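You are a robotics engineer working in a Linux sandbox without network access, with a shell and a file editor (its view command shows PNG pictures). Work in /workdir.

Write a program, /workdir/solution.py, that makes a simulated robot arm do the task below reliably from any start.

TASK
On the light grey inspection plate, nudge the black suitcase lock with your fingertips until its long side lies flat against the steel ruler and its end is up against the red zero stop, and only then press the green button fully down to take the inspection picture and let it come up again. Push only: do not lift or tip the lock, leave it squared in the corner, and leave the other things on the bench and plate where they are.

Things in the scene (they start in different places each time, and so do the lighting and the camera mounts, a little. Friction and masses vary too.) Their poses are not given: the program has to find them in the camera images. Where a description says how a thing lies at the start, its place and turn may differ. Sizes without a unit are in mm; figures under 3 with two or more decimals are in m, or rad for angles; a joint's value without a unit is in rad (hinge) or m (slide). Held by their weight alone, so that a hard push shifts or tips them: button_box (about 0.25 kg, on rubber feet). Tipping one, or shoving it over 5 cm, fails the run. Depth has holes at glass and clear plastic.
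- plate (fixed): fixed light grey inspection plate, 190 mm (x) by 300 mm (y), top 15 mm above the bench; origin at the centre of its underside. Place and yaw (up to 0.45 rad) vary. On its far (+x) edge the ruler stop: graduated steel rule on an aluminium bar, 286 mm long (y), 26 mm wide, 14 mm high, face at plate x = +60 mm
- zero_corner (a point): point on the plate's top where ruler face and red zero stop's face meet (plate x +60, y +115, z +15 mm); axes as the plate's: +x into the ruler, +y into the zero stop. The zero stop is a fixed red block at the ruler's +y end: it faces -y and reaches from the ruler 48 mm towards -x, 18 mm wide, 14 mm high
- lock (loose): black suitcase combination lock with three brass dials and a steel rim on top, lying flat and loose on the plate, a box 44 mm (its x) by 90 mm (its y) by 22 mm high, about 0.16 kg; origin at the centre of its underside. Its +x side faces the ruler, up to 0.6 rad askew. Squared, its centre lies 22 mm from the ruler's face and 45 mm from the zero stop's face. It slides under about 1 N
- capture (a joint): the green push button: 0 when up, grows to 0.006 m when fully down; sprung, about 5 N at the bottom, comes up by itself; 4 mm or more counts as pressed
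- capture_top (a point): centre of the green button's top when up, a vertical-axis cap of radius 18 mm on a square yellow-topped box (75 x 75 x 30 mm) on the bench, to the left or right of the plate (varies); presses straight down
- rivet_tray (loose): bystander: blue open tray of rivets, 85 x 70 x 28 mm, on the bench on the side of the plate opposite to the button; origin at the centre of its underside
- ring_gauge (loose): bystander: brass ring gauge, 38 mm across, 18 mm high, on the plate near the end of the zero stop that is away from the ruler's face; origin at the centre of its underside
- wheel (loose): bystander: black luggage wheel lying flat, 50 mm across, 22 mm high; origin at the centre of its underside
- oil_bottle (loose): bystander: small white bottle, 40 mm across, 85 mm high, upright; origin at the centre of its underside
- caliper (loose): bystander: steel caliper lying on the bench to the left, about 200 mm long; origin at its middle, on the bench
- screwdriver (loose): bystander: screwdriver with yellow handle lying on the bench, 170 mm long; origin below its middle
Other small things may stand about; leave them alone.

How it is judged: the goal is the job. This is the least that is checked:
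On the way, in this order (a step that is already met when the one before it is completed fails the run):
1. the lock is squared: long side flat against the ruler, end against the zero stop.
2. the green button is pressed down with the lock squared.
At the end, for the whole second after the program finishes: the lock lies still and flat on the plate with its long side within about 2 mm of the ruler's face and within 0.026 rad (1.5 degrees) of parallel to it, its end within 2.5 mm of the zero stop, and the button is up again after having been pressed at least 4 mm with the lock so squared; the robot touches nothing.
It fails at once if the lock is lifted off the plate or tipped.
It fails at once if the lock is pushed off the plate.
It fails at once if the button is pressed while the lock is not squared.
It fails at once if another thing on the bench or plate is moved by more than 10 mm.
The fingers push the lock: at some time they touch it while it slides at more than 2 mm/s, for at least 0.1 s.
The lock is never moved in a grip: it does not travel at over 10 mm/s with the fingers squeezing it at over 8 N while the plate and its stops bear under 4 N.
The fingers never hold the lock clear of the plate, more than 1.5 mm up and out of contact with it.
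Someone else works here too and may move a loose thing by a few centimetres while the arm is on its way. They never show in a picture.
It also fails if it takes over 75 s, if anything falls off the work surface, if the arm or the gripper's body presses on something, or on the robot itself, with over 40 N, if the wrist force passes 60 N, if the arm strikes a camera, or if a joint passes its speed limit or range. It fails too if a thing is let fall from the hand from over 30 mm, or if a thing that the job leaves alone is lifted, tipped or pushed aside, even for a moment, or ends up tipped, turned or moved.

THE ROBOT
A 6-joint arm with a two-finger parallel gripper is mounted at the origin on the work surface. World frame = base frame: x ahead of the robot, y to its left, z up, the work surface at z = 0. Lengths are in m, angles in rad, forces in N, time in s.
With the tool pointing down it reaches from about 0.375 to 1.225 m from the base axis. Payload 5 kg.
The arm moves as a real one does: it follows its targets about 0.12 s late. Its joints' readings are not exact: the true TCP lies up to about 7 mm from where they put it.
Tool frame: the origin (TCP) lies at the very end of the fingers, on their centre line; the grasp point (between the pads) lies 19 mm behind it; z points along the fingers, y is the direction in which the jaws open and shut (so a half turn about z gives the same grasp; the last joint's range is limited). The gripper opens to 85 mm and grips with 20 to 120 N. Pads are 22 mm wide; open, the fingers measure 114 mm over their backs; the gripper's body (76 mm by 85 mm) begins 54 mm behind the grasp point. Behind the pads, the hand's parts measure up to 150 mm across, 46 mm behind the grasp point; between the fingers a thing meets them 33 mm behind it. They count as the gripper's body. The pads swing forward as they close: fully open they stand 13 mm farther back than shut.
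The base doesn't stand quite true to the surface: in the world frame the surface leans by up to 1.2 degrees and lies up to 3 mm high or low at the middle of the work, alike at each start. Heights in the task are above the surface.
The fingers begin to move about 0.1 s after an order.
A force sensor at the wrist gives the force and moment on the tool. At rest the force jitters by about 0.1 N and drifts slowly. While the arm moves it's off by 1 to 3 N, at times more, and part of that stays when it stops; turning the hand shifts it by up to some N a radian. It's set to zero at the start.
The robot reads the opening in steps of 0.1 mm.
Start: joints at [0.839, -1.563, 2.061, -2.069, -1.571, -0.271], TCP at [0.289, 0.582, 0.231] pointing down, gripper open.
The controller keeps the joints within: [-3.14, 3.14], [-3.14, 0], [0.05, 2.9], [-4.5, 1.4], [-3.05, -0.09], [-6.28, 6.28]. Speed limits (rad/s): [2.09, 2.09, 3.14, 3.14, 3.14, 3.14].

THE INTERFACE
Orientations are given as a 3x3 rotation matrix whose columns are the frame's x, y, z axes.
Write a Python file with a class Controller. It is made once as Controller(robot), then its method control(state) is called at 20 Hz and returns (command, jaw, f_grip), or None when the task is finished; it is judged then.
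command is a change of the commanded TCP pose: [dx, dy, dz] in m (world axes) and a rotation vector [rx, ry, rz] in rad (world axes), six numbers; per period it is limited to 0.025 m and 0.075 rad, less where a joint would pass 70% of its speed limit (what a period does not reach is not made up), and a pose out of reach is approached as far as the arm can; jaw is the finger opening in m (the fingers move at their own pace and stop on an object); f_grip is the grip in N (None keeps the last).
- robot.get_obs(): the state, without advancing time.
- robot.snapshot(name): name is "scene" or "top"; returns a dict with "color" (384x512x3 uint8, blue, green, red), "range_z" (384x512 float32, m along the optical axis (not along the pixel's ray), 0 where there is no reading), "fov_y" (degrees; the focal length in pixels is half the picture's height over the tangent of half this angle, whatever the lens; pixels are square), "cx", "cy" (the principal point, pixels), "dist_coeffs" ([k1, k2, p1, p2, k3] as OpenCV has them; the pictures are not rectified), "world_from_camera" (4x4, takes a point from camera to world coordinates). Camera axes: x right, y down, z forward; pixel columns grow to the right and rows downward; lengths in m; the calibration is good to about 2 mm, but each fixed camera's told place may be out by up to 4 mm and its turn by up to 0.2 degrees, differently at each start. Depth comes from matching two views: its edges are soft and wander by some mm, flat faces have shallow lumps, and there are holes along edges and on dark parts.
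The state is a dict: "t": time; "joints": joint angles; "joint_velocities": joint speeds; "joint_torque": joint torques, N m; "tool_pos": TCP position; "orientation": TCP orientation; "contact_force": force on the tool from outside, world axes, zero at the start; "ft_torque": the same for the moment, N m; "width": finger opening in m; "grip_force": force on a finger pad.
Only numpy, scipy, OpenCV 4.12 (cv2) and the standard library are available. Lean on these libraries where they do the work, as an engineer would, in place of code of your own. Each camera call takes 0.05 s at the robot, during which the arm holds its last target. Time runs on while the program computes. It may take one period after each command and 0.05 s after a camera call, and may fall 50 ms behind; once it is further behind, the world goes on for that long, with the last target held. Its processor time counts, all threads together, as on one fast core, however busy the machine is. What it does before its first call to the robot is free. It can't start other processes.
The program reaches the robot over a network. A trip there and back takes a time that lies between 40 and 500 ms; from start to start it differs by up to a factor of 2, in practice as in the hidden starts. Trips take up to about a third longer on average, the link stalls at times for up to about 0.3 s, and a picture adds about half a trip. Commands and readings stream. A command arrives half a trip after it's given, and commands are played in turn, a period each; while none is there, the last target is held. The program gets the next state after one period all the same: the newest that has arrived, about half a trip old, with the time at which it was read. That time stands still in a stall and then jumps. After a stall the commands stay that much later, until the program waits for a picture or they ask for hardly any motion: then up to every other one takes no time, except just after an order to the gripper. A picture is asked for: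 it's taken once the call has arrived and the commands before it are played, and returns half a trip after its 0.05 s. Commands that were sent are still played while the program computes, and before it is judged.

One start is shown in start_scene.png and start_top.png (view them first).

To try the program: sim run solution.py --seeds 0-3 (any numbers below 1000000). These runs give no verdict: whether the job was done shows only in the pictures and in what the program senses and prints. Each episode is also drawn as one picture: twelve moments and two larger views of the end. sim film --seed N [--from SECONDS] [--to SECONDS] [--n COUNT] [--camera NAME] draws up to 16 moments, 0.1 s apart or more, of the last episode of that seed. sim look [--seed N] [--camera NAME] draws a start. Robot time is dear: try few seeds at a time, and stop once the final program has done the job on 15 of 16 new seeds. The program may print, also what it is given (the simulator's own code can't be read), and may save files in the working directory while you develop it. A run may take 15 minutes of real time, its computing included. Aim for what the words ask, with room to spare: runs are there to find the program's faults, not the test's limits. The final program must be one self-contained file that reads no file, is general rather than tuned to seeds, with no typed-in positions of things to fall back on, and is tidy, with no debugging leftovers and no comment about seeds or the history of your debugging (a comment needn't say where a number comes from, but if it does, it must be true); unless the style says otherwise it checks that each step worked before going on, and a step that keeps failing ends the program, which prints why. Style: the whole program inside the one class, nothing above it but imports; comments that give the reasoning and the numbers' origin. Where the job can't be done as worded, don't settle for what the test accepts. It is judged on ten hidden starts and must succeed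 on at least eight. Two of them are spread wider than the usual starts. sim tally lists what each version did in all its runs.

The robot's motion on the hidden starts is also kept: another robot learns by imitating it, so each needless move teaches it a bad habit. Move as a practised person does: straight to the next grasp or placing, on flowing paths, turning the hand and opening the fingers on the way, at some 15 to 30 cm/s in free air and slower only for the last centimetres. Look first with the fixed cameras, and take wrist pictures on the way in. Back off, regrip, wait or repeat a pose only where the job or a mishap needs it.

View /workdir/start_scene.png

View /workdir/start_top.png

```bash
cd /workdir; ls -la; sim --help; sim run --help; sim film --help; sim look --help; nproc; python3 -c "import cv2,scipy,numpy;print(cv2.__version__,scipy.__version__,numpy.__version__)"; python3 -c "import matplotlib"
```

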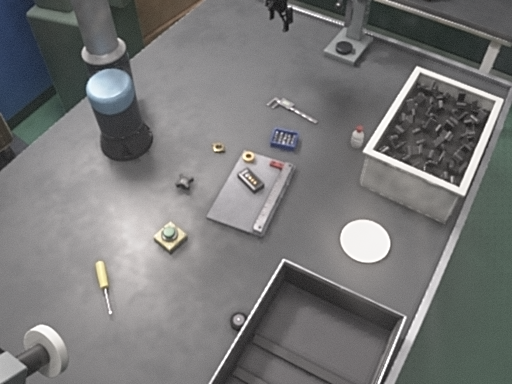

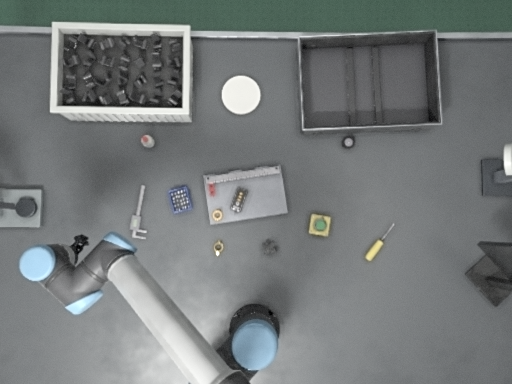

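```text
total 548
drwxr-xr-x  3 agent agent   4096 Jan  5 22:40 .
drwxr-xr-x 23 root  root    4096 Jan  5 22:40 ..
drwxr-xr-x  2 agent agent   4096 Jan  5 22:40 pics
-rw-r--r--  1 agent agent 287618 Jan  1  1970 start_scene.png
-rw-r--r--  1 agent agent 254702 Jan  1  1970 start_top.png
usage: sim [-h] {run,look,film,tally} ...

positional arguments:
  {run,look,film,tally}

options:
  -h, --help            show this help message and exit
usage: sim run [-h] [--seeds SEEDS] [--film] program

positional arguments:
  program

options:
  -h, --help     show this help message and exit
  --seeds SEEDS
  --film
usage: sim film [-h] [--seed SEED] [--from START] [--to STOP] [--n N]
                [--camera CAMERA]

options:
  -h, --help       show this help message and exit
  --seed SEED
  --from START
  --to STOP
  --n N
  --camera CAMERA
usage: sim look [-h] [--seed SEED] [--camera CAMERA]

options:
  -h, --help       show this help message and exit
  --seed SEED
  --camera CAMERA
4
4.12.0 1.16.1 2.3.5
Traceback (most recent call last):
  File "<string>", line 1, in <module>
    import matplotlib
ModuleNotFoundError: No module named 'matplotlib'
```

```bash
cd /workdir; mkdir -p dev data; cat > dev/grab.py <<'E'
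import numpy as np, pickle, os, time
class Controller:
    def __init__(s, robot):
        s.r=robot
    def control(s, st):
        out={'st':st,'top':[],'scene':[]}
        for i in range(3):
            for n in ('top','scene'):
                out[n].append(s.r.snapshot(n)); 
        print(st, s.r.get_obs()['t'])
        k=len(os.listdir('data'))
        fn='data/g_%d.pkl'%(time.time_ns()%10**12)
        pickle.dump(out,open(fn,'wb')); print(fn)
        return None
E
sim run dev/grab.py --seeds 0-7; ls data pics
```

```text
seed 0: ran (2.61 s)
  peaks (forces smoothed over 0.04 s; joint_speed as a share of its limit): {'wrist_N': 0.03, 'joint_speed': 0.0}
  printed:
    {'t': 0.0, 'joints': array([ 0.83899865, -1.56330055,  2.06120246, -2.06879943, -1.57080002,
           -0.27100378]), 'joint_velocities': array([ 0.00044411, -0.00020027,  0.0001945 , -0.00091859,  0.00062567,
            0.00014964]), 'joint_torque': array([-5.81174923e-01, -4.25864413e+01, -4.11594899e+01, -4.09287929e+00,
           -3.74641873e-02,  2.35447523e-03]), 'tool_pos': array([0.28904608, 0.5822165 , 0.23134489]), 'orientation': array([[ 4.44659342e-01,  8.95699762e-01,  7.03628988e-05],
           [ 8.95699760e-01, -4.44659347e-01,  7.28124203e-05],
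           [ 9.65055882e-05,  3.06473086e-05, -9.99999995e-01]]), 'contact_force': array([0., 0., 0.]), 'ft_torque': array([-9.07870746e-05, -1.27740314e-03,  7.72714446e-04]), 'grip_force': 0.0, 'width': 0.08536} 1.25
    data/g_501544387849.pkl
seed 1: ran (2.6 s)
  peaks (forces smoothed over 0.04 s; joint_speed as a share of its limit): {'wrist_N': 0.03, 'joint_speed': 0.0}
  printed:
    {'t': 0.0, 'joints': array([ 0.83900033, -1.56329901,  2.06120011, -2.0688011 , -1.57079955,
           -0.27099933]), 'joint_velocities': array([-4.62274458e-05,  1.45388570e-04,  2.99079689e-04, -6.52988023e-04,
            1.99013652e-03,  7.68338373e-04]), 'joint_torque': array([-5.79906230e-01, -4.25941130e+01, -4.11565943e+01, -4.09201045e+00,
           -3.09992091e-02,  5.46242657e-03]), 'tool_pos': array([0.28904626, 0.58221848, 0.23134559]), 'orientation': array([[ 4.44661822e-01,  8.95698531e-01,  7.16660522e-05],
           [ 8.95698529e-01, -4.44661827e-01,  7.49750163e-05],
           [ 9.90221697e-05,  3.08526501e-05, -9.99999995e-01]]), 'contact_force': array([0., 0., 0.]), 'ft_torque': array([0.01480583, 0.00986998, 0.005579  ]), 'grip_force': 0.0, 'width': 0.08536} 1.25
    data/g_501493110212.pkl
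seed 2: ran (2.61 s)
  peaks (forces smoothed over 0.04 s; joint_speed as a share of its limit): {'wrist_N': 0.03, 'joint_speed': 0.0}
  printed:
    {'t': 0.0, 'joints': array([ 0.83900259, -1.56329895,  2.0612012 , -2.06879959, -1.57080138,
           -0.27099798]), 'joint_velocities': array([-0.00013465, -0.00029732,  0.00135549, -0.00036764,  0.00164656,
           -0.00037174]), 'joint_torque': array([-5.81153906e-01, -4.25992701e+01, -4.11597185e+01, -4.09299592e+00,
           -3.69333259e-02, -4.19999649e-03]), 'tool_pos': array([0.28904463, 0.582218  , 0.2313447 ]), 'orientation': array([[ 4.44661003e-01,  8.95698938e-01,  7.12518766e-05],
           [ 8.95698936e-01, -4.44661007e-01,  7.17742417e-05],
           [ 9.59710433e-05,  3.19050238e-05, -9.99999995e-01]]), 'contact_force': array([0., 0., 0.]), 'ft_torque': array([-0.00022729,  0.00215096,  0.00162203]), 'grip_force': 0.0, 'width': 0.08536} 1.25
    data/g_501574530263.pkl
seed 3: ran (2.62 s)
  peaks (forces smoothed over 0.04 s; joint_speed as a share of its limit): {'wrist_N': 0.03, 'joint_speed': 0.0}
  printed:
    {'t': 0.0, 'joints': array([ 0.83900096, -1.56329925,  2.06119952, -2.06879978, -1.57079728,
           -0.27100021]), 'joint_velocities': array([-0.00025142,  0.00037467,  0.00098218, -0.00022649,  0.00107683,
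           -0.00020523]), 'joint_torque': array([-5.86050545e-01, -4.26079345e+01, -4.11610365e+01, -4.08643228e+00,
           -3.41725570e-02, -8.24701925e-04]), 'tool_pos': array([0.28904536, 0.58221906, 0.23134595]), 'orientation': array([[ 4.44660461e-01,  8.95699207e-01,  6.96580706e-05],
           [ 8.95699204e-01, -4.44660465e-01,  7.61289682e-05],
           [ 9.91628466e-05,  2.85411363e-05, -9.99999995e-01]]), 'contact_force': array([0., 0., 0.]), 'ft_torque': array([-0.01165581,  0.00182562,  0.00888552]), 'grip_force': 0.0, 'width': 0.08536} 1.2583
    data/g_501558133049.pkl
seed 4: ran (2.5 s)
  peaks (forces smoothed over 0.04 s; joint_speed as a share of its limit): {'wrist_N': 0.03, 'joint_speed': 0.0}
  printed:
    {'t': 0.0, 'joints': array([ 0.83900073, -1.56329893,  2.06120072, -2.06879843, -1.57079919,
           -0.27100033]), 'joint_velocities': array([ 1.20386212e-05,  1.88301085e-04,  7.02895529e-04, -9.39984097e-04,
            8.89639288e-04,  3.18310990e-04]), 'joint_torque': array([-5.82174205e-01, -4.26038094e+01, -4.11610627e+01, -4.09067585e+00,
           -4.21654648e-02, -3.18721523e-03]), 'tool_pos': array([0.2890452 , 0.58221783, 0.23134484]), 'orientation': array([[ 4.44660570e-01,  8.95699153e-01,  6.91635469e-05],
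           [ 8.95699151e-01, -4.44660574e-01,  7.27141500e-05],
           [ 9.58843050e-05,  2.96166149e-05, -9.99999995e-01]]), 'contact_force': array([0., 0., 0.]), 'ft_torque': array([ 0.00206765, -0.00386719,  0.01809656]), 'grip_force': 0.0, 'width': 0.08536} 1.15
    data/g_504990763604.pkl
seed 5: ran (3.17 s)
  peaks (forces smoothed over 0.04 s; joint_speed as a share of its limit): {'wrist_N': 0.03, 'joint_speed': 0.0}
  printed:
    {'t': 0.0, 'joints': array([ 0.83900109, -1.56330072,  2.06120028, -2.06880234, -1.57079888,
           -0.27100244]), 'joint_velocities': array([ 0.00028221,  0.00076873,  0.00055889, -0.00125635,  0.00143545,
            0.00013849]), 'joint_torque': array([-5.81595510e-01, -4.26145321e+01, -4.11669226e+01, -4.08797933e+00,
           -4.37356979e-02,  2.73804088e-03]), 'tool_pos': array([0.28904579, 0.58221896, 0.2313467 ]), 'orientation': array([[ 4.44658350e-01,  8.95700255e-01,  7.30268499e-05],
           [ 8.95700252e-01, -4.44658355e-01,  7.74939915e-05],
           [ 1.01883387e-04,  3.09518175e-05, -9.99999994e-01]]), 'contact_force': array([0., 0., 0.]), 'ft_torque': array([-0.01741597, -0.00612539, -0.00148582]), 'grip_force': 0.0, 'width': 0.08536} 1.7833
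    data/g_505189724651.pkl
seed 6: ran (2.83 s)
  peaks (forces smoothed over 0.04 s; joint_speed as a share of its limit): {'wrist_N': 0.03, 'joint_speed': 0.0}
  printed:
    {'t': 0.0, 'joints': array([ 0.83899849, -1.56330099,  2.06120022, -2.0688005 , -1.57080194,
           -0.27099827]), 'joint_velocities': array([-0.00029379,  0.00063173,  0.00095682, -0.00099597,  0.00098975,
            0.00037121]), 'joint_torque': array([-5.83993443e-01, -4.26044269e+01, -4.11601056e+01, -4.08519324e+00,
           -3.13342208e-02,  2.63037887e-03]), 'tool_pos': array([0.28904761, 0.58221724, 0.23134669]), 'orientation': array([[ 4.44664414e-01,  8.95697244e-01,  7.42971501e-05],
           [ 8.95697242e-01, -4.44664419e-01,  7.43272434e-05],
           [ 9.96120061e-05,  3.34970723e-05, -9.99999994e-01]]), 'contact_force': array([0., 0., 0.]), 'ft_torque': array([ 0.00215412, -0.01165504,  0.00803658]), 'grip_force': 0.0, 'width': 0.08536} 1.4667
    data/g_505206227995.pkl
seed 7: ran (2.57 s)
  peaks (forces smoothed over 0.04 s; joint_speed as a share of its limit): {'wrist_N': 0.03, 'joint_speed': 0.0}
  printed:
    {'t': 0.0, 'joints': array([ 0.83899911, -1.56329888,  2.06119986, -2.06880299, -1.57079918,
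           -0.2710019 ]), 'joint_velocities': array([-1.93218177e-04,  4.71784136e-05,  9.42046435e-04, -5.59619445e-04,
            1.80486603e-03, -2.60228328e-04]), 'joint_torque': array([-5.82326118e-01, -4.25978308e+01, -4.11648476e+01, -4.07961379e+00,
           -4.14161807e-02, -8.12187976e-03]), 'tool_pos': array([0.28904735, 0.58221872, 0.23134589]), 'orientation': array([[ 4.44660609e-01,  8.95699133e-01,  7.27360956e-05],
           [ 8.95699130e-01, -4.44660614e-01,  7.67118430e-05],
           [ 1.01053608e-04,  3.10389227e-05, -9.99999994e-01]]), 'contact_force': array([0., 0., 0.]), 'ft_torque': array([ 0.01373459, -0.0047873 , -0.0126812 ]), 'grip_force': 0.0, 'width': 0.08536} 1.2167
    data/g_505004615175.pkl
8 run
data:
g_501493110212.pkl
g_501544387849.pkl
g_501558133049.pkl
g_501574530263.pkl
g_504990763604.pkl
g_505004615175.pkl
g_505189724651.pkl
g_505206227995.pkl

pics:
```

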